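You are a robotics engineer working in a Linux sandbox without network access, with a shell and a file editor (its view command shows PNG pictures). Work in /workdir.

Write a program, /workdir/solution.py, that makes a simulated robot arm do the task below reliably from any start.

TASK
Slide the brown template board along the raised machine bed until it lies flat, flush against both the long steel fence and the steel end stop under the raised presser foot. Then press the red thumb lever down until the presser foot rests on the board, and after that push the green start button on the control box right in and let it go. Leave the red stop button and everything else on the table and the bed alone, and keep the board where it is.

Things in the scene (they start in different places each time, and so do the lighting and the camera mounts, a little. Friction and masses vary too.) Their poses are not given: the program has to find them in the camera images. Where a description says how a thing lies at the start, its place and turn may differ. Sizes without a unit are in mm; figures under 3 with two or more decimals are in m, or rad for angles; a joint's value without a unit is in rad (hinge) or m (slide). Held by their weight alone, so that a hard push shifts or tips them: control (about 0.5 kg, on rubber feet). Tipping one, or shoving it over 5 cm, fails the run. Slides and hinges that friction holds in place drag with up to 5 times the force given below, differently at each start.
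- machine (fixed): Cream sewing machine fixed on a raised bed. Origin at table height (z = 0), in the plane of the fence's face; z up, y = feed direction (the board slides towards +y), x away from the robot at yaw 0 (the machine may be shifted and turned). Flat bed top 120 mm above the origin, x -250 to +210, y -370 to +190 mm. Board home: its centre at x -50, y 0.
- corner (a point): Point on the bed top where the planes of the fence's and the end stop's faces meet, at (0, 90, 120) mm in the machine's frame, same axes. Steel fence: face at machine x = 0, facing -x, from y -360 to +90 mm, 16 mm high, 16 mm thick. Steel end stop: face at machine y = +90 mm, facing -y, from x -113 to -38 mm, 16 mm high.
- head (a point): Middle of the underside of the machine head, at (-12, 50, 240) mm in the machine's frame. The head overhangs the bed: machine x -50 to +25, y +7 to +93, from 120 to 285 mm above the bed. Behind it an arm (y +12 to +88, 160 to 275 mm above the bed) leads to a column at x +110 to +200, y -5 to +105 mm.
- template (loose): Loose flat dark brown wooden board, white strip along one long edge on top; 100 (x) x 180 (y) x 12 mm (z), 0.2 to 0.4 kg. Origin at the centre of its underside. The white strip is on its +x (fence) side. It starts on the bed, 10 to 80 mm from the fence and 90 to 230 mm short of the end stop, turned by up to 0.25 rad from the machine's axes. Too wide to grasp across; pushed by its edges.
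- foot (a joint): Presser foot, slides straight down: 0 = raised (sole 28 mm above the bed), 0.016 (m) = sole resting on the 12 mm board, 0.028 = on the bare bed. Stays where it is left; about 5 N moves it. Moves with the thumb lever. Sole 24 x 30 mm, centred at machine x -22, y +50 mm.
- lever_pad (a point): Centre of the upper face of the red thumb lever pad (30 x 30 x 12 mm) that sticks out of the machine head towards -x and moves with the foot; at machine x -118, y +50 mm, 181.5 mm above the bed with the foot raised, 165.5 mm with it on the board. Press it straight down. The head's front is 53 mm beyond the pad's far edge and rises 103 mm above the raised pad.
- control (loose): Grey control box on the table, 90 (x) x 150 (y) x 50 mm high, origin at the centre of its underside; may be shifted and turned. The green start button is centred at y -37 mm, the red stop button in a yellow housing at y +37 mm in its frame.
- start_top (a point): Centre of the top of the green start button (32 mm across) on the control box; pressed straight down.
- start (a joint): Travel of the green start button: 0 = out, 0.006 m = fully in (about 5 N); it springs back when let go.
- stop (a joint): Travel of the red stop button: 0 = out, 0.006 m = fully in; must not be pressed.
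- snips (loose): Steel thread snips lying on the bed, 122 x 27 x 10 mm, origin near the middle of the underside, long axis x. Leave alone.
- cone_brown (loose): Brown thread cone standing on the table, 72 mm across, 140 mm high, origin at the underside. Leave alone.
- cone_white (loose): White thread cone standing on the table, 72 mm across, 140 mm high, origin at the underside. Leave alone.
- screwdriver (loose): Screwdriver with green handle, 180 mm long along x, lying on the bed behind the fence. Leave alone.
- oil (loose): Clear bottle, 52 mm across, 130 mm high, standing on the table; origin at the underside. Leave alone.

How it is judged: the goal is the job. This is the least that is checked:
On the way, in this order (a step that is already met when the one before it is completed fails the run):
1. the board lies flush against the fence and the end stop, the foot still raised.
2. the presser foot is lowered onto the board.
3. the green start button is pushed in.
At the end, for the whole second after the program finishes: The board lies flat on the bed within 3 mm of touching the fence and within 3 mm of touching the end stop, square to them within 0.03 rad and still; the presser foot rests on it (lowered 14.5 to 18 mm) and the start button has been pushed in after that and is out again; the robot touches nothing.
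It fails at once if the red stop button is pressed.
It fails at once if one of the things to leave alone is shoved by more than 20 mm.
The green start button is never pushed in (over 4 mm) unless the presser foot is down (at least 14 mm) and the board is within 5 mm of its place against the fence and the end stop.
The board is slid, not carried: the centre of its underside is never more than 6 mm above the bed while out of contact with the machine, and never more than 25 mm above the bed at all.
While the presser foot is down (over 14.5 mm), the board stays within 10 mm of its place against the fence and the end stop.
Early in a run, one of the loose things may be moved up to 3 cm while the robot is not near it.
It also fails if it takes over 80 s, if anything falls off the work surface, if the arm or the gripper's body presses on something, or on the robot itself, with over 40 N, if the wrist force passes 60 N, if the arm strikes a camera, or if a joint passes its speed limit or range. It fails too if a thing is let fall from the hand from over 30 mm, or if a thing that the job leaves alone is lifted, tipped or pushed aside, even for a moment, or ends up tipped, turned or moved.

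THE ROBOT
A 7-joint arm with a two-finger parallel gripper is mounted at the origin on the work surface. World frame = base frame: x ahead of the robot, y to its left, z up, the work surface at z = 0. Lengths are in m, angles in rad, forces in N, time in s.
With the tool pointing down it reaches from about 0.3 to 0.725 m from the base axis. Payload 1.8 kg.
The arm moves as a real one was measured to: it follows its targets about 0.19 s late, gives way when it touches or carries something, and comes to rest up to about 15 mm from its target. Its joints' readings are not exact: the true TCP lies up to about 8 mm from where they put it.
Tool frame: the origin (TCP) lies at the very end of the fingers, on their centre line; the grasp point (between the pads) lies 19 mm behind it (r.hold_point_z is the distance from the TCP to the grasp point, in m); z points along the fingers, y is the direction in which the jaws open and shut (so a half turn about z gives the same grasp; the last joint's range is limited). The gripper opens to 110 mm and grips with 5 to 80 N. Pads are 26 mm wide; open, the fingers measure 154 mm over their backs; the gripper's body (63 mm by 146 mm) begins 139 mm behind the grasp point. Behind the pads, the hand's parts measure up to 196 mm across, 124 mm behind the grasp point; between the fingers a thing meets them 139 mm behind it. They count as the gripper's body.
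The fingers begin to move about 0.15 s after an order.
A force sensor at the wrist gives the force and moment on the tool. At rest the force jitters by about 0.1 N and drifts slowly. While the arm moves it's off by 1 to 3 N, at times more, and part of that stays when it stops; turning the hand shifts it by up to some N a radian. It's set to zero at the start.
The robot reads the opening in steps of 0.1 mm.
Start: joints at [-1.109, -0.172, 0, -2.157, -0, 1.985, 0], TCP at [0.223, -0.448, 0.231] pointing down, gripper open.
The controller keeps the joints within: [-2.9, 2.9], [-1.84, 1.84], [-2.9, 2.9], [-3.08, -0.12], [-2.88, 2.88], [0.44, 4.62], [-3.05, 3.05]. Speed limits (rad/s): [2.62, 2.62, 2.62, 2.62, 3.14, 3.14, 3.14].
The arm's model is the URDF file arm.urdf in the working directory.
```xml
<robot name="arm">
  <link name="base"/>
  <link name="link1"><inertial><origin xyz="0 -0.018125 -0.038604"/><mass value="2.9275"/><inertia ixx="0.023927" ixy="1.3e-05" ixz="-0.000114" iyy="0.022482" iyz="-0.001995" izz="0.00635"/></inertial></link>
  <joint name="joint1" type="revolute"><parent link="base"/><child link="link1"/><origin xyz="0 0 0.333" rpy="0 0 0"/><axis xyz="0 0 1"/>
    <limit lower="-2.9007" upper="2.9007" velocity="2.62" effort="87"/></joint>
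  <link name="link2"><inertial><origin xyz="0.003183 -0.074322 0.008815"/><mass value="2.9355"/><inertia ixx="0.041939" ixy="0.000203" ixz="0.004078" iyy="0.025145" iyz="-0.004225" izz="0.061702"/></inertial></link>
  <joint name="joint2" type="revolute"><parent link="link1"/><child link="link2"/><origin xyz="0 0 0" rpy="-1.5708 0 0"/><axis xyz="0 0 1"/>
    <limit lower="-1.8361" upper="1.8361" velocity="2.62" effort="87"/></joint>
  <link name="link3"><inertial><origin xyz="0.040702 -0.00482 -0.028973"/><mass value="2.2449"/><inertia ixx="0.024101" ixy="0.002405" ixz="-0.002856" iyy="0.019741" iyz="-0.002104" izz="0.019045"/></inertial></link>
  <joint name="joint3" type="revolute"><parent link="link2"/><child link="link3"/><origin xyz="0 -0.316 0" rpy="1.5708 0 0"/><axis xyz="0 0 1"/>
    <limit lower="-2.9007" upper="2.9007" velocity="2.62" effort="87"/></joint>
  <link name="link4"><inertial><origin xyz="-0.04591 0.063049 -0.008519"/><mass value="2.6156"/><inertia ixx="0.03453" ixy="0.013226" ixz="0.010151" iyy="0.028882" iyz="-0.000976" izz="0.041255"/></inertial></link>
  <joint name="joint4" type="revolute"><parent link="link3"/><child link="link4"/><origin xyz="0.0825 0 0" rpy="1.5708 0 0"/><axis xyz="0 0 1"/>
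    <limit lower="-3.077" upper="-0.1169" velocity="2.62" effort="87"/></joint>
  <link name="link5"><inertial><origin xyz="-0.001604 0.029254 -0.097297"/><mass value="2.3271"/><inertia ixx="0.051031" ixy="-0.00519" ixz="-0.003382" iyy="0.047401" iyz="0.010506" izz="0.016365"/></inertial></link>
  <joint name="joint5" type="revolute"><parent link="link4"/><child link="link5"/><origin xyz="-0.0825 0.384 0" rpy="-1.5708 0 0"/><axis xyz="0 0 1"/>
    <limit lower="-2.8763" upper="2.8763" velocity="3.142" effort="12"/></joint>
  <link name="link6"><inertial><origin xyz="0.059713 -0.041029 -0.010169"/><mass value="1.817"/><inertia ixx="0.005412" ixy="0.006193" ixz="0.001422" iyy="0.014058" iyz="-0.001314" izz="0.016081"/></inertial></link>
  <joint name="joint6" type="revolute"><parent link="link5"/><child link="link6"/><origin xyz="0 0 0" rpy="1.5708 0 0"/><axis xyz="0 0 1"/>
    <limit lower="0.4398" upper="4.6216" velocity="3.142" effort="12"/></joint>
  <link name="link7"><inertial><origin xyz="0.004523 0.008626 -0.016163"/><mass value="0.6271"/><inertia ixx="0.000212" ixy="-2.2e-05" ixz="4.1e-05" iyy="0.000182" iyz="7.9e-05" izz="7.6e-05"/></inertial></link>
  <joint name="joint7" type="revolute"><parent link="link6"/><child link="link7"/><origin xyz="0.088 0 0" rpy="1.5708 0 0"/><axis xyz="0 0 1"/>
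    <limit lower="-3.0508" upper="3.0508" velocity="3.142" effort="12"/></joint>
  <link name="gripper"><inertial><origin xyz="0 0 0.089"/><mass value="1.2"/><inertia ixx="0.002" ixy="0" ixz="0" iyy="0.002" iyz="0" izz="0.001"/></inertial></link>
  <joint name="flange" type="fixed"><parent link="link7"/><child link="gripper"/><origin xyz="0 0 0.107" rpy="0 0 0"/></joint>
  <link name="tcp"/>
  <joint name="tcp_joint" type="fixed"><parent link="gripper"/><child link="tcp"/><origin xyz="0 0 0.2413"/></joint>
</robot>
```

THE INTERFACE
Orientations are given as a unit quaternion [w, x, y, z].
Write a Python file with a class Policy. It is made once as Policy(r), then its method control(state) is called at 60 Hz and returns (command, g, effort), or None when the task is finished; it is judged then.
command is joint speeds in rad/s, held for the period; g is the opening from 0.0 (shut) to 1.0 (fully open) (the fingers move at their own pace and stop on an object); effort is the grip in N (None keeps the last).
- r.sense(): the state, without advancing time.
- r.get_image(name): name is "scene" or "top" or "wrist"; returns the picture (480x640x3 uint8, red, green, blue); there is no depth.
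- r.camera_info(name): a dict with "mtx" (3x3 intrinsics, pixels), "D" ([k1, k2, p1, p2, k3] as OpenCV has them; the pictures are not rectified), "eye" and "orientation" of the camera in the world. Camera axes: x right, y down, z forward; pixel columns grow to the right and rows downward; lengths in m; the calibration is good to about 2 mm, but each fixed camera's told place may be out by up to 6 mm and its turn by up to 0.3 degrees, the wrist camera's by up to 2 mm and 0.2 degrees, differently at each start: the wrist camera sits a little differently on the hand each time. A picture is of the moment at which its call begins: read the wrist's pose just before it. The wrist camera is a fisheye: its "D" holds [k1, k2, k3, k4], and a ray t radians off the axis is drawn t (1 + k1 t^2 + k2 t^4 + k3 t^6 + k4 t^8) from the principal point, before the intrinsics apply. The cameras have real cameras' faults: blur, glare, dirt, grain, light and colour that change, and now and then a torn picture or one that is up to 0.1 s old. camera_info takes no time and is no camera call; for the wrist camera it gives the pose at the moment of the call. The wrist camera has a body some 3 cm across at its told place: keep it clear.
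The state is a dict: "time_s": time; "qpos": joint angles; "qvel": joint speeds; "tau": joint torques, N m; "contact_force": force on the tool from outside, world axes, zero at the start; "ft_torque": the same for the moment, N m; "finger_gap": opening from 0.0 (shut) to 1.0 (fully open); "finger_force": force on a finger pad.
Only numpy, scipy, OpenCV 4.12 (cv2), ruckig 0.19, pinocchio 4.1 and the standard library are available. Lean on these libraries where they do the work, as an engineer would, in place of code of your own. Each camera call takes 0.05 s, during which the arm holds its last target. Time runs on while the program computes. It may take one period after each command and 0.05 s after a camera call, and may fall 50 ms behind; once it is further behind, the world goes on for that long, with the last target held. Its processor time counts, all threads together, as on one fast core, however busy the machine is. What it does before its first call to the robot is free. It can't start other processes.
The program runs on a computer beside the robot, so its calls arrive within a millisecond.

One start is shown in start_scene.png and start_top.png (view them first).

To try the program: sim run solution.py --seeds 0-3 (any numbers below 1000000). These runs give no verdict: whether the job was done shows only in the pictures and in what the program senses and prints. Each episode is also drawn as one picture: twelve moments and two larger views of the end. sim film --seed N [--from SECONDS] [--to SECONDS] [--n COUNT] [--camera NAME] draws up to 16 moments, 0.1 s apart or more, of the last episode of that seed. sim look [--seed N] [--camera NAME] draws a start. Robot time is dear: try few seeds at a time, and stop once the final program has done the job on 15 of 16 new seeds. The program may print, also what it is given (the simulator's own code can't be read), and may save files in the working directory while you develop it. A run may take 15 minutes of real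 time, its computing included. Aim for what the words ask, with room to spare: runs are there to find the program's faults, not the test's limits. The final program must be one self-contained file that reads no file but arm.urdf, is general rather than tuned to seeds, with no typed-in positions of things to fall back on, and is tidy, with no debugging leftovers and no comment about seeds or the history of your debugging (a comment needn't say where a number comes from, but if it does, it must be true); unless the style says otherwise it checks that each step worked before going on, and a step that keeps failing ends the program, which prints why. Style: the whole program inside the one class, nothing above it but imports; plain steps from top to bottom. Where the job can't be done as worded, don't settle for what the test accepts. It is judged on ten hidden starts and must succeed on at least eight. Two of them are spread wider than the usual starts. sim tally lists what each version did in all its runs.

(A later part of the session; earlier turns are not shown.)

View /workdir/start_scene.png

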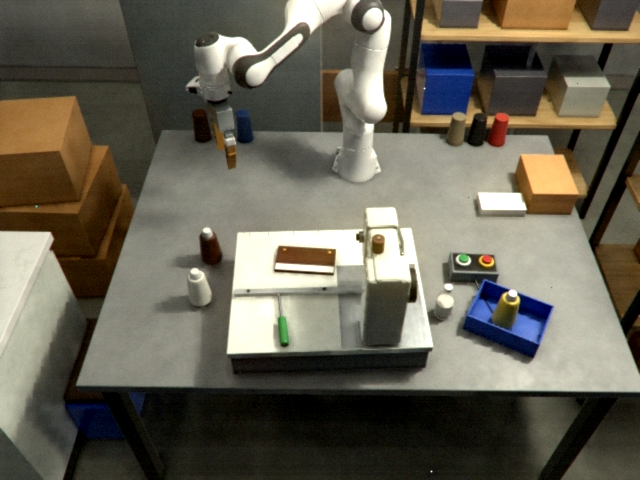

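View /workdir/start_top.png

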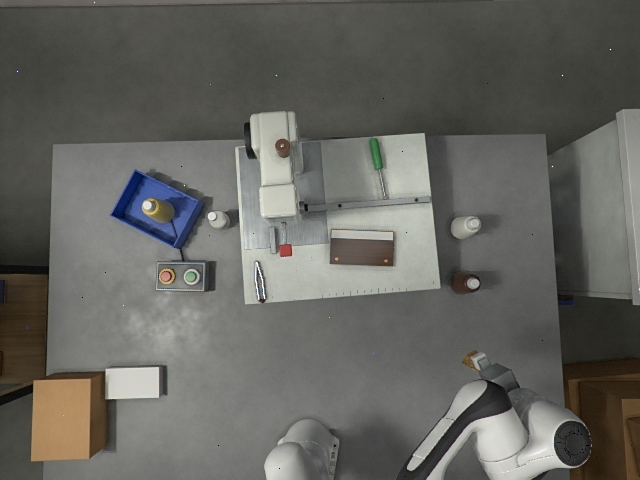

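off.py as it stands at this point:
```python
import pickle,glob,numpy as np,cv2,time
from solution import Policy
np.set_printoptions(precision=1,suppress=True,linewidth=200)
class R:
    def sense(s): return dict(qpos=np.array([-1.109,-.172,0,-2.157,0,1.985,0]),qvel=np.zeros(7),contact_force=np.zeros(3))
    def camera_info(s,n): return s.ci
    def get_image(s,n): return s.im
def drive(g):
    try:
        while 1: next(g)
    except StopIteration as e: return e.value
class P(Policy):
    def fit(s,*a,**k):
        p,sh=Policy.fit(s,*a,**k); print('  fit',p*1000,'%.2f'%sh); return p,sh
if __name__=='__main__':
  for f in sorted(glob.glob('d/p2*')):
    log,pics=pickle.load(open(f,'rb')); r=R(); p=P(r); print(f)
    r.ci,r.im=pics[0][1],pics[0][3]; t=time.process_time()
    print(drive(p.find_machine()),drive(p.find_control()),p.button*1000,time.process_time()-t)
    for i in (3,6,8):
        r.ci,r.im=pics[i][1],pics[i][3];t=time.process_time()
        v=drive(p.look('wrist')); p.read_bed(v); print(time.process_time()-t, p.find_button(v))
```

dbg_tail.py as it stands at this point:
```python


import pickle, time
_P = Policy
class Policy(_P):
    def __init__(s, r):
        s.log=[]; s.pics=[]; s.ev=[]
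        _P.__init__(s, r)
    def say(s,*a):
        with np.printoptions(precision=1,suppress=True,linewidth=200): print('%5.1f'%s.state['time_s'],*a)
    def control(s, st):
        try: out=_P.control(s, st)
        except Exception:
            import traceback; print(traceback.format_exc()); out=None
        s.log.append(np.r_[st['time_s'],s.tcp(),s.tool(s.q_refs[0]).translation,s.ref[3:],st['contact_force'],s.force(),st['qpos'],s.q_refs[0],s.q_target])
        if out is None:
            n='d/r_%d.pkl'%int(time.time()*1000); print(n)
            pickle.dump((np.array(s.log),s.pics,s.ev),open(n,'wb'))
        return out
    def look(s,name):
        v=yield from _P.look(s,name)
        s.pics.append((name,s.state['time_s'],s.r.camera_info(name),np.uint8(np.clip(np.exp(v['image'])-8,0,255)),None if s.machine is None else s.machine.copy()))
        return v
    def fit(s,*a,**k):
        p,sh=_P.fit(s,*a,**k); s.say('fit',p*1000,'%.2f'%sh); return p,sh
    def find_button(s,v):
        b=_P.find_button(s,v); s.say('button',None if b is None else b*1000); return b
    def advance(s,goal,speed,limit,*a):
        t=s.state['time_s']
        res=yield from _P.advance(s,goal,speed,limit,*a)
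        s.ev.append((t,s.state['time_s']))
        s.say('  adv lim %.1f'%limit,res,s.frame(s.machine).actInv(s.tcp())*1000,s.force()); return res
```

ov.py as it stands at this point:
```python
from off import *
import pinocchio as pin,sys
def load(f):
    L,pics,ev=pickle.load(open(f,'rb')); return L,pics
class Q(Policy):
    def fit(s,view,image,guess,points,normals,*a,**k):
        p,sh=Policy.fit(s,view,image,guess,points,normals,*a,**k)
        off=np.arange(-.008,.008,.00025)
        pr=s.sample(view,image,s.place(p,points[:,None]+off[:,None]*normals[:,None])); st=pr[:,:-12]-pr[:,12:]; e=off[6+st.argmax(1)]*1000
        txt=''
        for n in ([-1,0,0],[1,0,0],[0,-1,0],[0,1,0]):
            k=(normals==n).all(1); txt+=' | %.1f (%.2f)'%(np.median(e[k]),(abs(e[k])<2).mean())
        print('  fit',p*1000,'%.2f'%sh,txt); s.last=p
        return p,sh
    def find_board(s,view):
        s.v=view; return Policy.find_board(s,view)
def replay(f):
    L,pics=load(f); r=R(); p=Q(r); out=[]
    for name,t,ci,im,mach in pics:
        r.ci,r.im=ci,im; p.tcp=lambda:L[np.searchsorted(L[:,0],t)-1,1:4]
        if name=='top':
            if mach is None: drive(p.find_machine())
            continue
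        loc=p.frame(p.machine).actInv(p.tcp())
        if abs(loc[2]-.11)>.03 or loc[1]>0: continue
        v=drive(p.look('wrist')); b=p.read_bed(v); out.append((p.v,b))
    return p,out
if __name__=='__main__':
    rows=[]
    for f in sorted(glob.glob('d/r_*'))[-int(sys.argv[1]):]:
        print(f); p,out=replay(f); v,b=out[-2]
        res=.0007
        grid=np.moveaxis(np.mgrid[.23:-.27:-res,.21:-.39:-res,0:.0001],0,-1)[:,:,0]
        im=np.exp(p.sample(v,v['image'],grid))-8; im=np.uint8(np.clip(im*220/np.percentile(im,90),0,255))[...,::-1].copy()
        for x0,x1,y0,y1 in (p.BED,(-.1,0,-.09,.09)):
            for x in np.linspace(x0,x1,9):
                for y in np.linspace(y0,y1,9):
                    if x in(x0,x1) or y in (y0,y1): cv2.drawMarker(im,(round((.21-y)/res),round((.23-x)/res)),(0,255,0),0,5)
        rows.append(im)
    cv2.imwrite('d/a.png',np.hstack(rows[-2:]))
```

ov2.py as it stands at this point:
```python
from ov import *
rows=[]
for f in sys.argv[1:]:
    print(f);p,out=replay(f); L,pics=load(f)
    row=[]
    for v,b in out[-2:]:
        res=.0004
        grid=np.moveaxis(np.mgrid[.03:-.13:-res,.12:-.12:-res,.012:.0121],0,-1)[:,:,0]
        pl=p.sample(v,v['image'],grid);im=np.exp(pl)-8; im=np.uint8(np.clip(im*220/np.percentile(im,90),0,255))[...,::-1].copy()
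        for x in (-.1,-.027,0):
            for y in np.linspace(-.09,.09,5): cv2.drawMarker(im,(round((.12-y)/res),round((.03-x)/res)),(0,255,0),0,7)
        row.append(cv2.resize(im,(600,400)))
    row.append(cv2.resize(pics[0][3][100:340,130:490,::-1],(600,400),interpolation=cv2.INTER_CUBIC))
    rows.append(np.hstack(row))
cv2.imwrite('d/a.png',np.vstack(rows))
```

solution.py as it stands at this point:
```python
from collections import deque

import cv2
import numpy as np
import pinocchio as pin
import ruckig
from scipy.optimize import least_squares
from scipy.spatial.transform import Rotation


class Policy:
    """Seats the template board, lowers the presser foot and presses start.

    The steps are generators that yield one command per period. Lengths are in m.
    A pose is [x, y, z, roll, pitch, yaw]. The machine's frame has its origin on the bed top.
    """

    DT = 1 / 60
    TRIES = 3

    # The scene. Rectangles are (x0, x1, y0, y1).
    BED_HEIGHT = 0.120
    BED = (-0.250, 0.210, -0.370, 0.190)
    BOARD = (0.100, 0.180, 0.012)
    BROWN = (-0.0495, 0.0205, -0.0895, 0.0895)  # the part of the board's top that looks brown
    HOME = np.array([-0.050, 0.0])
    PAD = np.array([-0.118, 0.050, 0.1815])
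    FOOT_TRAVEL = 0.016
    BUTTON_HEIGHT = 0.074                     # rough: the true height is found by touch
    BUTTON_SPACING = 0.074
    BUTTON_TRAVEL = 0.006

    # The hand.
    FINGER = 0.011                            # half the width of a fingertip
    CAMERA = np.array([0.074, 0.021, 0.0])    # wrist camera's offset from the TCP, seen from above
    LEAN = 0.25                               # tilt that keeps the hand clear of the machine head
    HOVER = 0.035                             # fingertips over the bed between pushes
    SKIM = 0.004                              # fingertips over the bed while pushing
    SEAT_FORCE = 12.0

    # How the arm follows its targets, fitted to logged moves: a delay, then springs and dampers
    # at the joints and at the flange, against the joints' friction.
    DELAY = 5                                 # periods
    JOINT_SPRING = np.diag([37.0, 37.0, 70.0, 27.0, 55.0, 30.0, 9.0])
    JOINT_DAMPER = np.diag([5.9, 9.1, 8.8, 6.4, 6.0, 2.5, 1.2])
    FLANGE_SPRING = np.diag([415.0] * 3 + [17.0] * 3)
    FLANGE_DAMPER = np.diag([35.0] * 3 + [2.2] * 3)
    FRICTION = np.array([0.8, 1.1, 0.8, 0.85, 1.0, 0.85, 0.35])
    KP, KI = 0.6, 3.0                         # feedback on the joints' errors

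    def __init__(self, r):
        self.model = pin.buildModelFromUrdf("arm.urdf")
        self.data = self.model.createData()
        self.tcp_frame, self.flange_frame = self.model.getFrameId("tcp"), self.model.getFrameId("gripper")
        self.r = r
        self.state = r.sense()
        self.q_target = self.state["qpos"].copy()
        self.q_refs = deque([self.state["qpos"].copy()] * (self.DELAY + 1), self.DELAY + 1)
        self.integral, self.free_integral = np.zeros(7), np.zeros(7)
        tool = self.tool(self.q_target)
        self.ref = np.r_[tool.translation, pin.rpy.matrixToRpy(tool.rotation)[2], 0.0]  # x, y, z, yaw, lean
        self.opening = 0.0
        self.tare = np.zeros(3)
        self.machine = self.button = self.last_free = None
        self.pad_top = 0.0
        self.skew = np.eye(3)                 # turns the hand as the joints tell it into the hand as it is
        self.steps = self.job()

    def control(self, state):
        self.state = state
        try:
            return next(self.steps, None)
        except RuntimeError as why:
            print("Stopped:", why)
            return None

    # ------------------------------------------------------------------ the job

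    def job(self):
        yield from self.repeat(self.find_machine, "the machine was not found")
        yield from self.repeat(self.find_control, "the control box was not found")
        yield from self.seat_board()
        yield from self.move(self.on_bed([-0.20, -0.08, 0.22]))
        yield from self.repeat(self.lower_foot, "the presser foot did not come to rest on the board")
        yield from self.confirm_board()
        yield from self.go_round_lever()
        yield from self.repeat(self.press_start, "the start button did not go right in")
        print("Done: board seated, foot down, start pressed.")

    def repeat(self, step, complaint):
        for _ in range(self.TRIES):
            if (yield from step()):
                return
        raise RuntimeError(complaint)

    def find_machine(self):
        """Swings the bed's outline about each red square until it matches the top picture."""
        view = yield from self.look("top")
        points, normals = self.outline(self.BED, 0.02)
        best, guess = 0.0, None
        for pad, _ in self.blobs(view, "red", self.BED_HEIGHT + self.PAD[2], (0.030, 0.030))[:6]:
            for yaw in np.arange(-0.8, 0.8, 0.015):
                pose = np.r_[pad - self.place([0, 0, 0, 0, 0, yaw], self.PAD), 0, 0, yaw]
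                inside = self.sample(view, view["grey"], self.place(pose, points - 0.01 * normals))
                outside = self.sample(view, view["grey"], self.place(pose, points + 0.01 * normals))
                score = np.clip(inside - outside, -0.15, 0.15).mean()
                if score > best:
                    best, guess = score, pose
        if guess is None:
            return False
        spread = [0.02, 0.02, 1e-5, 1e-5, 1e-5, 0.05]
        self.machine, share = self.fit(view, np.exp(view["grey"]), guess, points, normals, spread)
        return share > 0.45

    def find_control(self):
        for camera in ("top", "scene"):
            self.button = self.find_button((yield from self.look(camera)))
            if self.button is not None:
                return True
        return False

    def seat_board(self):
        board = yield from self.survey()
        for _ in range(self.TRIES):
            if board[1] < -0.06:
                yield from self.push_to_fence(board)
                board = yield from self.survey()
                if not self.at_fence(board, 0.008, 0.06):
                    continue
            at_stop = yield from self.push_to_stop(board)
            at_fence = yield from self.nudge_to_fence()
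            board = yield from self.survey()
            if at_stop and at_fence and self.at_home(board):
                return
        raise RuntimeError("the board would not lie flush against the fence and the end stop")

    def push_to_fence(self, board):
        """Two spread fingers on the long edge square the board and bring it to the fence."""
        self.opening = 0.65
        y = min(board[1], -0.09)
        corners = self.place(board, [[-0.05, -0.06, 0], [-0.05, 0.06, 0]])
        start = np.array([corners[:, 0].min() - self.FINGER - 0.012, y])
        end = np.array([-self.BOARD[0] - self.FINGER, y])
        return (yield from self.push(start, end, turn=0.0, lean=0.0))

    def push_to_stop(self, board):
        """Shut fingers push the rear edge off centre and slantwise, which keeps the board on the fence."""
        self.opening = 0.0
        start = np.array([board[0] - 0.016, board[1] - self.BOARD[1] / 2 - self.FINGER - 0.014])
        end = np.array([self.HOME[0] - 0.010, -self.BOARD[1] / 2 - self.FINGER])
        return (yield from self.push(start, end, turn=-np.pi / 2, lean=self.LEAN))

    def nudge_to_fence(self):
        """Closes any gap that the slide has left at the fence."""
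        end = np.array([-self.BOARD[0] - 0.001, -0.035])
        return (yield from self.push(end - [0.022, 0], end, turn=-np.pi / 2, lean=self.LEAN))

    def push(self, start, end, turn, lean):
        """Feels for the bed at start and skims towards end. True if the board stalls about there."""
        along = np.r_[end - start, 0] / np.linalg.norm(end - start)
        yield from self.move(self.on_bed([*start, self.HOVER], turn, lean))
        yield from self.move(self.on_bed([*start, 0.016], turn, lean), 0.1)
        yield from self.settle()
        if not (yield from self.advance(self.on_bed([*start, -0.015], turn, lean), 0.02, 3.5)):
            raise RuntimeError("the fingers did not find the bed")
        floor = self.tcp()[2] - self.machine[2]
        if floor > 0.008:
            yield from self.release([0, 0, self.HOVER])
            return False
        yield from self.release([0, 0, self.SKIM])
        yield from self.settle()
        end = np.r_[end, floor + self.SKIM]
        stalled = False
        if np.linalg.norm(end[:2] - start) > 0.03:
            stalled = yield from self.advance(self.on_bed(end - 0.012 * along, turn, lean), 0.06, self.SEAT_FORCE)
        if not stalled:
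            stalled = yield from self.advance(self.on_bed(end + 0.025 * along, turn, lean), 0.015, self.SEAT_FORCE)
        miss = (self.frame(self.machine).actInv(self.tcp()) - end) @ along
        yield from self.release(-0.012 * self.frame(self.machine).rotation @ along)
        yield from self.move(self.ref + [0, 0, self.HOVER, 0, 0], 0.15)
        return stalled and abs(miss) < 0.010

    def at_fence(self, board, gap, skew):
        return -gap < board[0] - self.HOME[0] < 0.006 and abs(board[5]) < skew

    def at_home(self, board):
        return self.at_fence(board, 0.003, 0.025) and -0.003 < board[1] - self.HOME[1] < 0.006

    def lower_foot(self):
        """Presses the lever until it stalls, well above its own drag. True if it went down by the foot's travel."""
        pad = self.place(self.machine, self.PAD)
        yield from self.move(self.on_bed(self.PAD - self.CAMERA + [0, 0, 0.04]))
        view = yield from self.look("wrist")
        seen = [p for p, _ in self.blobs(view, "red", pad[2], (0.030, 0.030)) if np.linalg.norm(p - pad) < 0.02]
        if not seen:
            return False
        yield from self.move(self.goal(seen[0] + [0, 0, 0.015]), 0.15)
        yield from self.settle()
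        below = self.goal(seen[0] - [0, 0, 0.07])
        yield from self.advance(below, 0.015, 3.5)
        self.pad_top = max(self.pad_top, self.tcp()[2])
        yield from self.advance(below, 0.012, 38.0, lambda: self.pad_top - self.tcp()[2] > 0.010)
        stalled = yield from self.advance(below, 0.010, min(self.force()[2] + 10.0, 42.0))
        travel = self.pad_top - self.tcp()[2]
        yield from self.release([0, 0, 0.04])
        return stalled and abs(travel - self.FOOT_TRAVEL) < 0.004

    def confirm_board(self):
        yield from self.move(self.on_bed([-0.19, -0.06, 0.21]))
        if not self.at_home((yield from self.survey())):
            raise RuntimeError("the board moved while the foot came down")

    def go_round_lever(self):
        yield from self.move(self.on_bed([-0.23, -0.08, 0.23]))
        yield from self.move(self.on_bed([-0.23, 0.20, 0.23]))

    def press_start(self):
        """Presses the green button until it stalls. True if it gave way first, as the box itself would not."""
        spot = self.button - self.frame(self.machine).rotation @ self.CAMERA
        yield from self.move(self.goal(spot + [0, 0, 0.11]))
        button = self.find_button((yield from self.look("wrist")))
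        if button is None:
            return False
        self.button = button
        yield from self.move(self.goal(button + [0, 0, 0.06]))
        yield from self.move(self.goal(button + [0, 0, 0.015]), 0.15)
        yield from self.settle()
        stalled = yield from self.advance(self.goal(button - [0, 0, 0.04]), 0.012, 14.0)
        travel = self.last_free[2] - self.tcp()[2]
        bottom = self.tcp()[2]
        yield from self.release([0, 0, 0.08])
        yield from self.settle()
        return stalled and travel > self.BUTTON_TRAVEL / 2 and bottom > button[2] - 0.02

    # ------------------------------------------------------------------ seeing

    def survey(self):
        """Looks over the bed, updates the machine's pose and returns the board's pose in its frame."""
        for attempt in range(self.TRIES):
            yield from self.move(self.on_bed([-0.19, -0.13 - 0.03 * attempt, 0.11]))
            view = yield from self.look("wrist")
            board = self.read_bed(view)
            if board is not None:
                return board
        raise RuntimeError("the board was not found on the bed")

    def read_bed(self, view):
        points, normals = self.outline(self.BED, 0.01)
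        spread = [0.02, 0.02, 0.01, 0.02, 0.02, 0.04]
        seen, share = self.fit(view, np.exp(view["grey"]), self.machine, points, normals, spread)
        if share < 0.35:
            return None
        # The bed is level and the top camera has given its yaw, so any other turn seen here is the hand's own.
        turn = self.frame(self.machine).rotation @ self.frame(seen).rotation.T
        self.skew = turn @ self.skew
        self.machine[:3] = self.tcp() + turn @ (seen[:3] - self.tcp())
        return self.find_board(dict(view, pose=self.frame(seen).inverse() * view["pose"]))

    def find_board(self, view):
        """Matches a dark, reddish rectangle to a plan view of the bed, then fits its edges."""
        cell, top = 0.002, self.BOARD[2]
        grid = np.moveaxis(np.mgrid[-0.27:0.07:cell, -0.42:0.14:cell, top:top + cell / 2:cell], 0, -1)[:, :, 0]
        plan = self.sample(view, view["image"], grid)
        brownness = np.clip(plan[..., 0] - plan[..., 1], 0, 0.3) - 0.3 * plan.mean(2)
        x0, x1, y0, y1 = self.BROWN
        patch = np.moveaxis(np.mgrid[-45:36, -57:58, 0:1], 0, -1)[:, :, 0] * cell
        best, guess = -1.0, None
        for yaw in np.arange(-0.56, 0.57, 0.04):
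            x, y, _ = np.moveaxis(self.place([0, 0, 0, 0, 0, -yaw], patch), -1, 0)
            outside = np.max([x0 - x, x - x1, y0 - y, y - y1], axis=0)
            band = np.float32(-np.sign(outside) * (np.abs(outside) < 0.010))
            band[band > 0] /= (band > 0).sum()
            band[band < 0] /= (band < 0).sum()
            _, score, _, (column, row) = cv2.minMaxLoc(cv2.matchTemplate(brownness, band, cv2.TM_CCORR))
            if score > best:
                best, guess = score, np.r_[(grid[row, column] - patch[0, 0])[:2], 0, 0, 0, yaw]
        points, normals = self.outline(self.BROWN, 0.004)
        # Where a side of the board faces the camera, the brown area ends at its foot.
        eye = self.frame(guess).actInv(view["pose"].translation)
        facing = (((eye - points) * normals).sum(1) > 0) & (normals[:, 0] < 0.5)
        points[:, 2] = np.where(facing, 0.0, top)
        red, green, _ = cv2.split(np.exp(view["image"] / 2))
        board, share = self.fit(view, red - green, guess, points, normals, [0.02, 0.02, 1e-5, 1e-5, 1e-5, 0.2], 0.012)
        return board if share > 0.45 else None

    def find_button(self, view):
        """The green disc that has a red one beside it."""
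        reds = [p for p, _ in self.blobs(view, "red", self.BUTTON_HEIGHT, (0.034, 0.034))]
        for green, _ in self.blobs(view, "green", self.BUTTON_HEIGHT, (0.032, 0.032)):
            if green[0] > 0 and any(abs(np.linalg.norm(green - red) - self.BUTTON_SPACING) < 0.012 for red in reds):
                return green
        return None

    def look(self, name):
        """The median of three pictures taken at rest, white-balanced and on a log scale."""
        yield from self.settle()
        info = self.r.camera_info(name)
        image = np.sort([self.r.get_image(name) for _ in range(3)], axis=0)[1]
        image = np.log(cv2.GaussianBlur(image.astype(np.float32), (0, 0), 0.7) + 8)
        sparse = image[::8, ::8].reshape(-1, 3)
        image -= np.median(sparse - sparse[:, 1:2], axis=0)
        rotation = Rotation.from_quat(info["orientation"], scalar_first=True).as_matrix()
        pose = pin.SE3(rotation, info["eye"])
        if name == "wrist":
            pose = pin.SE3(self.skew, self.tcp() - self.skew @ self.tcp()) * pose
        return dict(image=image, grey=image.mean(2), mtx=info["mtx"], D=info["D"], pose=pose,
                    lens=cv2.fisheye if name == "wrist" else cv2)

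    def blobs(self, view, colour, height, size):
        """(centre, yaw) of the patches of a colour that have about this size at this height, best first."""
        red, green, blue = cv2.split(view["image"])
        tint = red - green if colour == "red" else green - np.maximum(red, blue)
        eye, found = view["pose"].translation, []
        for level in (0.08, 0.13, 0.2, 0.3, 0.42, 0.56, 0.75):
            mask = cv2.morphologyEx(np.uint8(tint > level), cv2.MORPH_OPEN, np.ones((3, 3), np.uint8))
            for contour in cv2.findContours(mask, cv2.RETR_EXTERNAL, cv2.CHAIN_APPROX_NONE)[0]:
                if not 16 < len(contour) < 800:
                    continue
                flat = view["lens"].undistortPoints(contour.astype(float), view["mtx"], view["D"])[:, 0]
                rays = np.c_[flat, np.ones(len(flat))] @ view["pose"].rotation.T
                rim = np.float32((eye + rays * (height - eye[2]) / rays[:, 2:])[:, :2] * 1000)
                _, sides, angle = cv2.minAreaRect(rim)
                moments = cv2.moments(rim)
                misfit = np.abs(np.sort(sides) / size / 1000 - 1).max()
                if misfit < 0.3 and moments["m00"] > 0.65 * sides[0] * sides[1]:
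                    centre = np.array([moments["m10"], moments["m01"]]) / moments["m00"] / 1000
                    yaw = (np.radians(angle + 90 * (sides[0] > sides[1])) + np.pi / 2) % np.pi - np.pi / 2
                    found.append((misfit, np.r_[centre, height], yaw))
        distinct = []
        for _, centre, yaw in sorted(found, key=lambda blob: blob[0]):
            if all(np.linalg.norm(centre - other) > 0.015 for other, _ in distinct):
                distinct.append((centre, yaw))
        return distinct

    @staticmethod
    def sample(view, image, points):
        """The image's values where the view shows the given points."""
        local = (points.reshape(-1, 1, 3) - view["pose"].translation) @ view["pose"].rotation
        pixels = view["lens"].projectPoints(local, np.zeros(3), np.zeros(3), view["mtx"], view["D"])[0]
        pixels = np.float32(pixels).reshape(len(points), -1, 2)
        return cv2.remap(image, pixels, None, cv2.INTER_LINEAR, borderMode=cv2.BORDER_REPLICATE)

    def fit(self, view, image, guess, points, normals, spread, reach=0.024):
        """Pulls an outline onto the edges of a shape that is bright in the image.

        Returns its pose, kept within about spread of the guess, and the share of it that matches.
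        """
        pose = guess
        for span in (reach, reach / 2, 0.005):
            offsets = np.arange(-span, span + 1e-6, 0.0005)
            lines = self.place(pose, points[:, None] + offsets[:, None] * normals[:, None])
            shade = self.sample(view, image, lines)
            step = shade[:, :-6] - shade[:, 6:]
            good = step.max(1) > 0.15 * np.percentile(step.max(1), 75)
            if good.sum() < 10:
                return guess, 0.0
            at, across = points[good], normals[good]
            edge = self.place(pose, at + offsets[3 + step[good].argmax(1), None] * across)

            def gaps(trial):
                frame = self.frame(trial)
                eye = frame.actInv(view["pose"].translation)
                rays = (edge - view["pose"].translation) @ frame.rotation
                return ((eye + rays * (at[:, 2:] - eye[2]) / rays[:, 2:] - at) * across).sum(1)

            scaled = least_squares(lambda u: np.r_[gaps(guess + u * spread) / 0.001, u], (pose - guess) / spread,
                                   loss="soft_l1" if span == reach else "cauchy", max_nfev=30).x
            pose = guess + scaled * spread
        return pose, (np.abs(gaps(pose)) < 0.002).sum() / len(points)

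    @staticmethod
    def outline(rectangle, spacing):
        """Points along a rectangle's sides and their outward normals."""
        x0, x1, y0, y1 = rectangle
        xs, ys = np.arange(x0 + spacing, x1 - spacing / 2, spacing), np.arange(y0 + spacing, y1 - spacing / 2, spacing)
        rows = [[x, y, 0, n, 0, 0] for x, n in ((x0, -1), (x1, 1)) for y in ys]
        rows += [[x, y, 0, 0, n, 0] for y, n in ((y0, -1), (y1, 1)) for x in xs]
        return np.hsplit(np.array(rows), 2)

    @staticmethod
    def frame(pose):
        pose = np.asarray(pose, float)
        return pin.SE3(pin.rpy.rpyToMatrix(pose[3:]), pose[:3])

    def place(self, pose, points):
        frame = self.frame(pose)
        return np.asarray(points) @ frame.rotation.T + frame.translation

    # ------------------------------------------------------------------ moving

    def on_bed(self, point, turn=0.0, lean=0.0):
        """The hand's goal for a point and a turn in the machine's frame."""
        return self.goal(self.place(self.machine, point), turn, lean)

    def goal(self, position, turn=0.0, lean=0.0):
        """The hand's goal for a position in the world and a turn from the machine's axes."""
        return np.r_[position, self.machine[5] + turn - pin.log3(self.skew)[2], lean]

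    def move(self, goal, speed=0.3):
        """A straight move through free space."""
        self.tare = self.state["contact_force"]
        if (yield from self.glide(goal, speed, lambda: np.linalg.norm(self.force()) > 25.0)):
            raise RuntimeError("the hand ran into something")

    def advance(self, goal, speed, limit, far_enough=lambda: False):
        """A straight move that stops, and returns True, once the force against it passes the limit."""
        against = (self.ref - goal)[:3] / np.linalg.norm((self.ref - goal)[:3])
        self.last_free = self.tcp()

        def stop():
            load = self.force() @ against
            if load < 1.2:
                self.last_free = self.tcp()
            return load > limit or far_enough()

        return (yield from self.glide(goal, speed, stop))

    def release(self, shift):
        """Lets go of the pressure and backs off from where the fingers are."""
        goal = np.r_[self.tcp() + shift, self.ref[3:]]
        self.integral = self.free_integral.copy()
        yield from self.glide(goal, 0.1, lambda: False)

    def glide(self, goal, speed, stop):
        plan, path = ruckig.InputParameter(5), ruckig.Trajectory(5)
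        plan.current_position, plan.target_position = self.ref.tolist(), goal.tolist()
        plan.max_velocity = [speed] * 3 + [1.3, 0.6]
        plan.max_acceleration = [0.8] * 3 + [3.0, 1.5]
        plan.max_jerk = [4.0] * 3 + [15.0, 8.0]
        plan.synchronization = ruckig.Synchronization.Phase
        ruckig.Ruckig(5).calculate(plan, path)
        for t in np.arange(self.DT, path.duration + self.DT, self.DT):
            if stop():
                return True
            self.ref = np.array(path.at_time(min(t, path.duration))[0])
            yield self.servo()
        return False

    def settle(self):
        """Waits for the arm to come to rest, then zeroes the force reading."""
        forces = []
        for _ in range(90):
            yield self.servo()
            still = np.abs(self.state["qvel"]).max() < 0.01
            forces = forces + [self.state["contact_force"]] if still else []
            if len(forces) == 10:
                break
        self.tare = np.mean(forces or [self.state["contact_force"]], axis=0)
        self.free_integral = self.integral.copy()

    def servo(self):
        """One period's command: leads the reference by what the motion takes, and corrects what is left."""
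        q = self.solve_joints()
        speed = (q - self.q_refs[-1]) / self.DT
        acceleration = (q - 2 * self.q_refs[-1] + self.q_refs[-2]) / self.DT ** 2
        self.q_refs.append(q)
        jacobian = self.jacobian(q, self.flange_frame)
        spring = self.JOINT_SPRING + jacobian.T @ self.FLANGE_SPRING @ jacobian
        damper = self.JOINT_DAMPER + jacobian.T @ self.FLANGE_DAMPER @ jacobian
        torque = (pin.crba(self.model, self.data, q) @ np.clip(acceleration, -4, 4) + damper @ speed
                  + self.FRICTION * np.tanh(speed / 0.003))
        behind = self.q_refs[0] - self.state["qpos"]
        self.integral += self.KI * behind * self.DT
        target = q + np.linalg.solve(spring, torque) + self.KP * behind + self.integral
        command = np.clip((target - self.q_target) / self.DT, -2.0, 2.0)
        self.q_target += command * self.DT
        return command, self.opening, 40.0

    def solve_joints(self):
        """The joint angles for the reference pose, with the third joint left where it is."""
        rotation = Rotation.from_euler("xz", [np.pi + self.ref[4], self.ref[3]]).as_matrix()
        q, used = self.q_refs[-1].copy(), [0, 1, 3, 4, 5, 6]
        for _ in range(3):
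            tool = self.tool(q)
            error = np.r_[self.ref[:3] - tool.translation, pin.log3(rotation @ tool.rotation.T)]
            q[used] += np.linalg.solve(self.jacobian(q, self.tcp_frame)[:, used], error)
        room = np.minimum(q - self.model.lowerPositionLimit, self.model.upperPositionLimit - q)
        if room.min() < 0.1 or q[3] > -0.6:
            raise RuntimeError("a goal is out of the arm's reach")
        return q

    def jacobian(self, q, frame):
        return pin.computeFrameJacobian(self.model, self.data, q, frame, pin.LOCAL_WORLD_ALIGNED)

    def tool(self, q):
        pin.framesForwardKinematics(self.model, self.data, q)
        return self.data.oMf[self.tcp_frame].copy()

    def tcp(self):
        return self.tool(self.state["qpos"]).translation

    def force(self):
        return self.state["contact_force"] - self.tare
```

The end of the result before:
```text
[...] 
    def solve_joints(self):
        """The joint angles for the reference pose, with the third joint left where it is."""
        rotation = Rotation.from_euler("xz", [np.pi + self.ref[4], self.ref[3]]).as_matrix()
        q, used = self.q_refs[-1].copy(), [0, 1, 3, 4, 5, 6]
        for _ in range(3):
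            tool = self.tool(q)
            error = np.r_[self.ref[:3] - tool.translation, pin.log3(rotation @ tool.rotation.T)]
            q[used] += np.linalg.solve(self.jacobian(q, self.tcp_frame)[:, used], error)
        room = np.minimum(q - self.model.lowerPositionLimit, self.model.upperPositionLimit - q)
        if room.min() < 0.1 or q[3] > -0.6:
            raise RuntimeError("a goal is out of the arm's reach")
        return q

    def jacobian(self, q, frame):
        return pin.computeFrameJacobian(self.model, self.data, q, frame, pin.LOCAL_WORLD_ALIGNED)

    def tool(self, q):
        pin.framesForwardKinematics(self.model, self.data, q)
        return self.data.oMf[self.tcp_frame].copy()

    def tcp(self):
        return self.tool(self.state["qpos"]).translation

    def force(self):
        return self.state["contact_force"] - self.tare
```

```bash
cd /workdir; python3 - <<'E'
s=open('solution.py').read()
def rep(a,b):
    global s
    assert s.count(a)==1,(s.count(a),a); s=s.replace(a,b)
def between(a,b,new):
    global s
    i=s.index(a); j=s.index(b,i); s=s[:i]+new+s[j:]
rep("BROWN = (-0.0495, 0.0205, -0.0895, 0.0895)  # the part of the board's top that looks brown","BROWN = (-0.050, 0.023, -0.090, 0.090)    # the board's top without its white strip")
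rep("    SEAT_FORCE = 12.0\n","\n    # Forces, N.\n    TOUCH_FORCE = 3.5\n    SEAT_FORCE = 12.0\n    LEVER_FORCE = 38.0                        # the most that the lever is given\n    BUTTON_FORCE = 14.0\n    BUMP_FORCE = 25.0\n")
rep('''        self.pad_top = 0.0
''','''        self.floor = 0.0                      # the bed's height as felt, in the machine's frame
        self.pad_top = 0.0                    # the raised lever pad's height as felt
''')
between("    def job(self):","    def repeat(",'''    def job(self):
        yield from self.repeat(self.find_machine, "the machine was not found")
        yield from self.repeat(self.find_control, "the control box was not found")
        yield from self.seat_board()
        yield from self.repeat(self.lower_foot, "the presser foot did not come to rest on the board")
        if not self.at_home((yield from self.survey())):
            raise RuntimeError("the board moved while the foot came down")
        yield from self.move(self.on_bed([-0.22, 0.18, 0.11]))    # past the lever, on the robot's side
        yield from self.repeat(self.press_start, "the start button did not go right in")
        print("Done: board seated, foot down, start pressed.")

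''')
rep("for pad, _ in self.blobs(view, \"red\", self.BED_HEIGHT + self.PAD[2], (0.030, 0.030))[:6]:","for pad in self.blobs(view, \"red\", self.BED_HEIGHT + self.PAD[2], 0.030)[:8]:")
rep('''                inside = self.sample(view, view["grey"], self.place(pose, points - 0.01 * normals))
                outside = self.sample(view, view["grey"], self.place(pose, points + 0.01 * normals))
                score = np.clip(inside - outside, -0.15, 0.15).mean()
''','''                inside = self.sample(view, self.place(pose, points - 0.01 * normals))
                outside = self.sample(view, self.place(pose, points + 0.01 * normals))
                score = np.clip(np.log(inside / outside).mean(2), -0.15, 0.15).mean()
''')
rep('''        spread = [0.02, 0.02, 1e-5, 1e-5, 1e-5, 0.05]
        self.machine, share = self.fit(view, np.exp(view["grey"]), guess, points, normals, spread)
        return share > 0.45
''','''        self.machine, share = self.fit(view, guess, points, normals, [0.02, 0.02, 0.005, 1e-5, 1e-5, 0.05])
        self.machine[2] = self.BED_HEIGHT
        return share > 0.4
''')
rep('''            at_stop = yield from self.push_to_stop(board)
            at_fence = yield from self.nudge_to_fence()
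            board = yield from self.survey()
            if at_stop and at_fence and self.at_home(board):
''','''            felt_seated = (yield from self.push_to_stop(board)) and (yield from self.nudge_to_fence())
            board = yield from self.survey()
            if felt_seated and self.at_home(board):
''')
rep("end = np.array([-self.BOARD[0] - 0.001, -0.035])","end = np.array([-self.BOARD[0] - 0.002, -0.035])")
rep("end - [0.022, 0]","end - [0.018, 0]")
between("        if not (yield from self.advance(self.on_bed([*start, -0.015]","        stalled = False\n",'''        if (yield from self.advance(self.on_bed([*start, -0.012], turn, lean), 0.02, self.TOUCH_FORCE)):
            height = self.tcp()[2] - self.machine[2]
            if height > 0.008:                # on the board, not beside it
                yield from self.release([0, 0, self.HOVER])
                return False
            self.floor = height
        # Beyond the bed's edge there is nothing to feel, and the last known height serves.
        end = np.r_[end, self.floor + self.SKIM]
        yield from self.release([0, 0, self.machine[2] + end[2] - self.tcp()[2]])
        yield from self.settle()
''')
rep("end + 0.025 * along","end + 0.030 * along")
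between("    def lower_foot(self):","    # ------------------------------------------------------------------ seeing",'''    def lower_foot(self):
        """Presses the lever until it stalls, well above its own drag. True if it went down by the foot's travel."""
        pad = self.place(self.machine, self.PAD)
        yield from self.move(self.on_bed(self.PAD - self.CAMERA + [0, 0, 0.04]))
        view = yield from self.look("wrist")
        pad = next((seen for seen in self.blobs(view, "red", pad[2], 0.030) if np.linalg.norm(seen - pad) < 0.012), pad)
        yield from self.move(self.goal(pad + [0, 0, 0.015]), 0.15)
        yield from self.settle()
        below = self.goal(pad - [0, 0, 0.07])
        yield from self.advance(below, 0.015, self.TOUCH_FORCE)
        self.pad_top = max(self.pad_top, self.tcp()[2])

        def travel():
            return self.pad_top - self.tcp()[2]

        yield from self.advance(below, 0.012, self.LEVER_FORCE, lambda: travel() > 0.6 * self.FOOT_TRAVEL)
        firm = self.force()[2] + 10.0
        stalled = yield from self.advance(below, 0.010, self.LEVER_FORCE,
                                          lambda: travel() > self.FOOT_TRAVEL and self.force()[2] > firm)
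        on_board = stalled and -0.0005 < travel() - self.FOOT_TRAVEL < 0.005
        yield from self.release([0, 0, 0.04])
        return on_board

    def press_start(self):
        """Presses the green button until it stalls, and lets go. True if it gave way by about its travel."""
        button = yield from self.close_in_on_button()
        yield from self.move(self.goal(button + [0, 0, 0.06]))
        yield from self.move(self.goal(button + [0, 0, 0.015]), 0.15)
        yield from self.settle()
        stalled = yield from self.advance(self.goal(button - [0, 0, 0.04]), 0.012, self.BUTTON_FORCE)
        travel = self.last_free[2] - self.tcp()[2]
        yield from self.release([0, 0, 0.08])
        yield from self.settle()
        return stalled and -0.002 < travel - self.BUTTON_TRAVEL < 0.004

''')
rep('''    def read_bed(self, view):
''','''    def close_in_on_button(self):
        """Finds the green button again with the wrist camera, from straight above if it can."""
        for attempt in range(self.TRIES):
            back = self.frame(self.machine).rotation @ (self.CAMERA + [0.025 * attempt, 0, 0])
            yield from self.move(self.goal(self.button - back + [0, 0, 0.11]))
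            button = self.find_button((yield from self.look("wrist")))
            if button is not None:
                return button
        raise RuntimeError("the wrist camera did not find the start button")

    def read_bed(self, view):
''')
rep('''        spread = [0.02, 0.02, 0.01, 0.02, 0.02, 0.04]
        seen, share = self.fit(view, np.exp(view["grey"]), self.machine, points, normals, spread)
        if share < 0.35:''','''        seen, share = self.fit(view, self.machine, points, normals, [0.02, 0.02, 0.01, 0.02, 0.02, 0.04])
        if share < 0.4:''')
rep('plan = self.sample(view, view["image"], grid)','plan = np.log(self.sample(view, grid))')
between("        # Where a side of the board faces","    def find_button(",'''        strip = normals[:, 0] > 0.5
        # Where a side of the board faces the camera, the brown area ends at its foot.
        eye = self.frame(guess).actInv(view["pose"].translation)
        points[:, 2] = np.where((((eye - points) * normals).sum(1) > 0) & ~strip, 0.0, top)
        # Shadows blur the outer edges in brightness but not in colour. The strip's edge casts none.
        mix = np.where(strip[:, None], [-0.1, -0.1, -0.1], [1.0, -1.0, 0.0])
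        view = dict(view, image=np.sqrt(view["image"]))
        board, share = self.fit(view, guess, points, normals, [0.02, 0.02, 1e-5, 1e-5, 1e-5, 0.2], mix, 0.012)
        return board if share > 0.45 else None

''')
rep('''        reds = [p for p, _ in self.blobs(view, "red", self.BUTTON_HEIGHT, (0.034, 0.034))]
        for green, _ in self.blobs(view, "green", self.BUTTON_HEIGHT, (0.032, 0.032)):''','''        reds = self.blobs(view, "red", self.BUTTON_HEIGHT, 0.034)
        for green in self.blobs(view, "green", self.BUTTON_HEIGHT, 0.032):''')
rep("white-balanced and on a log scale.","white-balanced, with the camera that took them.")
rep('''        image = np.log(cv2.GaussianBlur(image.astype(np.float32), (0, 0), 0.7) + 8)
        sparse = image[::8, ::8].reshape(-1, 3)
        image -= np.median(sparse - sparse[:, 1:2], axis=0)
''','''        image = cv2.GaussianBlur(image.astype(np.float32), (0, 0), 0.7) + 8
        sparse = image[::8, ::8].reshape(-1, 3)
        image /= np.median(sparse / sparse[:, 1:2], axis=0)
''')
rep('''        return dict(image=image, grey=image.mean(2), mtx=info["mtx"], D=info["D"], pose=pose,
                    lens=cv2.fisheye if name == "wrist" else cv2)''','''        return dict(image=image, mtx=info["mtx"], D=info["D"], pose=pose, lens=cv2.fisheye if name == "wrist" else cv2)''')
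rep('"""(centre, yaw) of the patches of a colour that have about this size at this height, best first."""','"""Centres of the patches of a colour that are about this size across at this height, best first."""')
rep('cv2.split(view["image"])','cv2.split(np.log(view["image"]))')
rep("for level in (0.08, 0.13, 0.2, 0.3, 0.42, 0.56, 0.75):","for level in (0.08, 0.13, 0.2, 0.3, 0.42, 0.56, 0.75, 1.0):")
between("                _, sides, angle = cv2.minAreaRect(rim)","    def fit(",'''                sides, moments = np.array(cv2.minAreaRect(rim)[1]), cv2.moments(rim)
                misfit = np.abs(sides / 1000 / size - 1).max()
                if misfit < 0.3 and moments["m00"] > 0.65 * sides.prod():
                    centre = np.array([moments["m10"], moments["m01"]]) / moments["m00"] / 1000
                    found.append((misfit, np.r_[centre, height]))
        distinct = []
        for _, centre in sorted(found, key=lambda blob: blob[0]):
            if all(np.linalg.norm(centre - other) > 0.015 for other in distinct):
                distinct.append(centre)
        return distinct

    @staticmethod
    def sample(view, points):
        """The colours that the view shows at the given points."""
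        local = (points.reshape(-1, 1, 3) - view["pose"].translation) @ view["pose"].rotation
        pixels = view["lens"].projectPoints(local, np.zeros(3), np.zeros(3), view["mtx"], view["D"])[0]
        pixels = np.float32(pixels).reshape(len(points), -1, 2)
        return cv2.remap(view["image"], pixels, None, cv2.INTER_LINEAR, borderMode=cv2.BORDER_REPLICATE)

''')
rep('''    def fit(self, view, image, guess, points, normals, spread, reach=0.024):
        """Pulls an outline onto the edges of a shape that is bright in the image.
''','''    def fit(self, view, guess, points, normals, spread, mix=(1, 1, 1), reach=0.024):
        """Pulls an outline onto the edges of a shape that is bright in the given mix of red, green and blue.
''')
rep("shade = self.sample(view, image, lines)","shade = (self.sample(view, lines) * np.reshape(mix, (-1, 1, 3))).sum(2)")
rep("np.linalg.norm(self.force()) > 25.0","np.linalg.norm(self.force()) > self.BUMP_FORCE")
rep('''        """A straight move that stops, and returns True, once the force against it passes the limit."""''','''        """A straight move that stops, and returns True, once the force against it passes the limit.

        It notes in last_free where the fingers last were without load.
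        """''')
open('solution.py','w').write(s)

t=open('dbg_tail.py').read()
t=t.replace("np.exp(v['image'])-8","v['image']-8")
t=t.replace("s.force()); return res","s.force(),'trav %.1f'%(1000*np.linalg.norm(s.last_free-s.tcp()))); return res")
open('dbg_tail.py','w').write(t)
t=open('ov.py').read()
t=t.replace("def fit(s,view,image,guess,points,normals,*a,**k):","def fit(s,view,guess,points,normals,spread,mix=(1,1,1),*a):").replace("Policy.fit(s,view,image,guess,points,normals,*a,**k)","Policy.fit(s,view,guess,points,normals,spread,mix,*a)")
t=t.replace("pr=s.sample(view,image,s.place(p,points[:,None]+off[:,None]*normals[:,None]))","pr=(s.sample(view,s.place(p,points[:,None]+off[:,None]*normals[:,None]))*np.reshape(mix,(-1,1,3))).sum(2)")
t=t.replace("np.exp(p.sample(v,v['image'],grid))-8","p.sample(v,grid)-8")
open('ov.py','w').write(t)
t=open('ov2.py').read()
t=t.replace("pl=p.sample(v,v['image'],grid);im=np.exp(pl)-8","im=p.sample(v,grid)-8")
open('ov2.py','w').write(t)
E
python3 ov.py 6
cat > reach.py <<'E'
from off import *
import itertools
bad=0;vm=0
for mx,my,yaw,by in itertools.product((.52,.76),(-.12,.2),(-.25,.25),(-.09,-.26)):
    p=Policy(R()); p.machine=np.array([mx,my,.12,0,0,yaw]); L=p.LEAN; h=-np.pi/2
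    S=([-.19,-.13,.11],0,0)
    W=[S,([-.23,by,.004],0,0),([-.09,by,.004],0,0),S,([-.066,by-.115,.035],h,L),([-.066,by-.115,0],h,L),([-.06,-.08,0],h,L),([-.12,-.035,.035],h,L),([-.08,-.035,0],h,L),S,([-.192,.029,.22],0,0),([-.118,.05,.205],0,0),([-.118,.05,.14],0,0),S,([-.22,.18,.11],0,0),([-.26,.32,.064],0,0),([-.18,.34,.014],0,0),([-.18,.34,-.07],0,0)]
    for i,w in enumerate(W):
        try:
            for c in p.move(p.on_bed(*w)):
                vm=max(vm,(np.abs(p.q_refs[-1]-p.q_refs[-2])*60/[2.62,2.62,2.62,2.62,3.14,3.14,3.14]).max()); p.state['qpos']=p.q_refs[0]
        except RuntimeError as e: print(mx,my,yaw,by,i,w,'r=%.3f'%np.hypot(*p.on_bed(*w)[:2]));break
print(vm)
E
python3 reach.py
```

```text
d/r_1799223110226.pkl
  fit [654.4 -17.1 114.1   0.    0.   71.8] 0.92  | 0.0 (1.00) | 0.3 (0.74) | 0.0 (1.00) | 0.1 (1.00)
  fit [656.9 -28.  121.   -9.8  -3.5 101.8] 0.67  | 0.3 (0.80) | 0.3 (0.58) | 0.0 (0.98) | 0.0 (0.44)
  fit [-115.6 -168.2   -0.     0.    -0.   -42.7] 0.91  | -0.5 (1.00) | -0.5 (1.00) | -0.7 (1.00) | -2.2 (0.29)
  fit [660.1 -32.8 121.5   0.6  -0.3  71.9] 0.68  | 0.0 (0.71) | 0.0 (0.65) | 0.0 (0.98) | -0.2 (0.60)
  fit [ -49.2 -166.3   -0.     0.    -0.     2.4] 0.89  | -0.7 (1.00) | -0.5 (1.00) | -2.2 (0.35) | -0.5 (1.00)
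  fit [659.8 -32.5 120.9  -1.3   1.2  72. ] 0.69  | 0.0 (0.78) | 0.3 (0.62) | 0.0 (0.98) | 0.0 (0.62)
  fit [-49.    0.5  -0.    0.   -0.   -2. ] 0.93  | -0.6 (1.00) | -0.7 (0.82) | 0.0 (1.00) | 0.3 (1.00)
  fit [660.  -32.7 121.   -0.5  -0.2  71.3] 0.61  | 0.0 (0.76) | 0.0 (0.60) | 0.0 (0.98) | 0.0 (0.27)
  fit [-48.8   0.9  -0.    0.   -0.   -2.5] 0.93  | -0.4 (1.00) | -0.7 (0.82) | 0.3 (1.00) | 0.0 (0.94)
d/r_1799223402506.pkl
  fit [690.   68.5 120.    0.   -0.  -66. ] 0.89  | 0.0 (1.00) | 0.5 (0.63) | 0.0 (1.00) | 0.0 (1.00)
  fit [682.7  64.9 120.9  -9.1  -8.  -37.3] 0.66  | 0.0 (0.82) | 0.3 (0.64) | 0.3 (0.98) | -1.0 (0.53)
  fit [-101.5 -132.8   -0.     0.    -0.  -222.1] 1.00  | -0.2 (1.00) | -0.2 (1.00) | -0.5 (1.00) | -1.0 (1.00)
  fit [685.3  60.3 120.7   0.3   1.1 -66.2] 0.66  | 0.0 (0.76) | 0.0 (0.62) | 0.0 (0.98) | -0.5 (0.42)
  fit [ -49.6 -124.2   -0.     0.    -0.     2.4] 0.99  | -0.2 (1.00) | -0.5 (1.00) | -1.0 (1.00) | -1.2 (0.94)
  fit [685.4  59.9 121.1   1.3  -1.1 -66. ] 0.68  | 0.0 (0.80) | 0.3 (0.62) | -0.2 (0.98) | -0.5 (0.44)
  fit [-49.5   2.   -0.    0.    0.    0.9] 0.90  | -0.2 (0.95) | -0.2 (0.84) | 0.0 (1.00) | 0.3 (0.82)
  fit [685.1  59.8 120.2  -1.6   0.7 -66.1] 0.61  | 0.0 (0.78) | 0.3 (0.55) | 0.0 (0.98) | -0.2 (0.27)
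  fit [-49.2   1.7  -0.    0.   -0.   -1.3] 0.90  | 0.0 (0.95) | -0.2 (0.80) | 0.0 (1.00) | 0.0 (0.82)
d/r_1799223551259.pkl
  fit [653.5   2.6 114.1   0.    0.   27.5] 0.92  | 0.0 (1.00) | -0.2 (0.67) | 0.0 (1.00) | 0.0 (1.00)
  fit [655.1  -0.9 119.9 -11.   -4.8  59.4] 0.68  | 0.0 (0.80) | 0.0 (0.56) | 0.0 (0.98) | 0.0 (0.62)
  fit [-109.2 -124.6   -0.     0.    -0.   -91. ] 0.98  | -0.7 (1.00) | -0.5 (1.00) | -0.7 (1.00) | -1.5 (1.00)
  fit [658.6  -6.  120.2   0.8   1.   26.8] 0.67  | 0.0 (0.75) | 0.0 (0.56) | 0.0 (0.98) | 0.3 (0.58)
  fit [ -49.3 -121.3   -0.     0.    -0.    -1. ] 0.96  | -0.9 (1.00) | -0.7 (1.00) | -0.2 (1.00) | -1.5 (1.00)
  fit [658.9  -6.1 120.4  -0.    1.   27.3] 0.69  | 0.0 (0.80) | 0.3 (0.60) | 0.0 (0.98) | 0.0 (0.60)
  fit [-49.6   1.3  -0.    0.   -0.   -3.7] 0.91  | -0.7 (0.98) | -0.7 (0.82) | 0.3 (1.00) | 0.3 (0.94)
  fit [658.8  -5.9 120.3  -1.   -1.1  28.1] 0.61  | 0.0 (0.76) | 0.5 (0.60) | 0.0 (1.00) | 0.0 (0.36)
  fit [-49.5   1.2  -0.    0.    0.   -0.6] 0.93  | -0.7 (0.95) | -0.7 (0.84) | 0.8 (1.00) | 0.5 (1.00)
d/r_1799223551295.pkl
  fit [598.1  12.1 111.3   0.   -0.  -50.5] 0.89  | 0.0 (1.00) | 0.3 (0.70) | -0.1 (0.95) | -0.2 (1.00)
  fit [601.3  10.9 119.5  -7.   -5.4 -14.3] 0.69  | 0.3 (0.78) | 0.0 (0.56) | 0.0 (0.96) | 0.0 (0.60)
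  fit [ -96.2 -127.    -0.     0.    -0.   -20.5] 0.95  | -0.7 (1.00) | -0.5 (1.00) | -0.7 (1.00) | -1.5 (0.94)
  fit [605.2   4.5 119.2  -1.   -0.3 -50.6] 0.66  | 0.0 (0.71) | 0.5 (0.60) | 0.0 (0.96) | 0.0 (0.67)
  fit [ -48.7 -126.6   -0.     0.    -0.    -1.5] 1.00  | -0.7 (1.00) | -0.6 (1.00) | -0.7 (1.00) | -1.0 (1.00)
  fit [605.2   4.6 119.3   0.3  -0.6 -50.5] 0.70  | 0.0 (0.80) | 0.8 (0.53) | 0.0 (0.96) | 0.0 (0.62)
  fit [-48.8   1.6  -0.   -0.   -0.   -3.5] 0.92  | -0.7 (1.00) | -1.0 (0.82) | -0.2 (1.00) | -1.2 (0.94)
  fit [605.2   4.6 119.3  -0.9   0.2 -50.5] 0.61  | 0.0 (0.82) | 0.3 (0.55) | 0.0 (0.96) | 0.8 (0.29)
  fit [-48.7   1.   -0.   -0.   -0.   -4.9] 0.93  | -0.7 (1.00) | -1.0 (0.82) | -0.5 (1.00) | -1.0 (1.00)
d/r_1799223551871.pkl
  fit [574.2  40.3 117.2  -0.   -0.  -14. ] 0.90  | 0.0 (1.00) | 0.3 (0.74) | -0.1 (0.95) | -0.1 (0.91)
  fit [575.6  41.8 122.3  -7.4  -5.9  13.7] 0.71  | 0.0 (0.80) | 0.0 (0.62) | 0.0 (0.93) | 0.3 (0.58)
  fit [-104.9 -195.8   -0.     0.    -0.   -92.4] 0.89  | -0.2 (0.98) | -0.2 (1.00) | -0.2 (1.00) | -1.5 (0.71)
  fit [578.5  36.6 122.5   2.3  -0.9 -14. ] 0.69  | 0.0 (0.73) | 0.0 (0.64) | 0.0 (0.93) | -0.2 (0.64)
  fit [ -49.  -193.4   -0.     0.    -0.     2.8] 0.98  | -0.2 (1.00) | -0.5 (1.00) | -1.5 (1.00) | -1.0 (0.94)
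  fit [578.5  36.6 121.8  -1.8   1.1 -14.2] 0.70  | 0.0 (0.78) | 0.0 (0.62) | 0.0 (0.93) | -0.2 (0.67)
  fit [-49.4   1.2  -0.   -0.   -0.   -2.1] 0.83  | -0.7 (0.80) | -0.5 (0.84) | -0.2 (1.00) | -0.5 (0.94)
  fit [578.3  36.9 121.6  -0.1   1.4 -14.6] 0.62  | 0.0 (0.84) | 0.3 (0.69) | 0.0 (0.93) | -0.5 (0.42)
  fit [-49.4   1.2  -0.   -0.   -0.   -3.1] 0.84  | -0.7 (0.84) | -0.5 (0.84) | -0.5 (1.00) | -0.7 (1.00)
d/r_1799223552394.pkl
  fit [656.7 112.2 116.6  -0.    0.  -70.9] 0.88  | 0.0 (0.96) | 0.3 (0.74) | 0.0 (1.00) | -0.1 (0.91)
  fit [657.2 115.9 122.7  -4.7  -6.7 -42.4] 0.71  | 0.0 (0.85) | 0.3 (0.64) | 0.0 (0.96) | 0.0 (0.53)
  fit [-113.8 -210.4   -0.     0.    -0.  -143.2] 1.00  | -0.2 (1.00) | -0.2 (1.00) | -1.0 (1.00) | -1.2 (1.00)
  fit [659.7 110.5 121.7   0.4   0.2 -70.7] 0.69  | 0.3 (0.75) | 0.0 (0.73) | 0.0 (0.96) | -0.2 (0.58)
  fit [ -49.9 -205.9   -0.     0.    -0.    -1.5] 0.93  | -0.4 (1.00) | -0.2 (1.00) | -0.5 (1.00) | -1.5 (0.71)
  fit [659.8 110.4 122.    0.   -1.  -70.8] 0.72  | 0.0 (0.85) | 0.5 (0.62) | 0.0 (0.98) | 0.0 (0.62)
  fit [-50.2   1.3  -0.   -0.   -0.   10.3] 0.93  | -0.5 (1.00) | -0.5 (0.98) | -0.5 (1.00) | -0.2 (0.88)
  fit [659.8 110.3 121.9  -0.3  -0.6 -70.6] 0.64  | 0.0 (0.80) | 0.3 (0.71) | 0.0 (0.98) | -0.2 (0.24)
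  fit [-50.1   1.1  -0.    0.   -0.    7.5] 0.90  | -0.4 (0.98) | -0.2 (0.86) | 0.3 (1.00) | 0.3 (0.88)
0.52 -0.12 0.25 -0.09 17 ([-0.18, 0.34, -0.07], 0, 0) r=0.309
0.52 -0.12 0.25 -0.26 17 ([-0.18, 0.34, -0.07], 0, 0) r=0.309
0.52 0.2 -0.25 -0.26 1 ([-0.23, -0.26, 0.004], 0, 0) r=0.233
0.76 -0.12 0.25 -0.26 2 ([-0.09, -0.26, 0.004], 0, 0) r=0.836
0.76 0.2 -0.25 -0.09 15 ([-0.26, 0.32, 0.064], 0, 0) r=0.821
0.76 0.2 -0.25 -0.26 15 ([-0.26, 0.32, 0.064], 0, 0) r=0.821
1.7440906080548866
```

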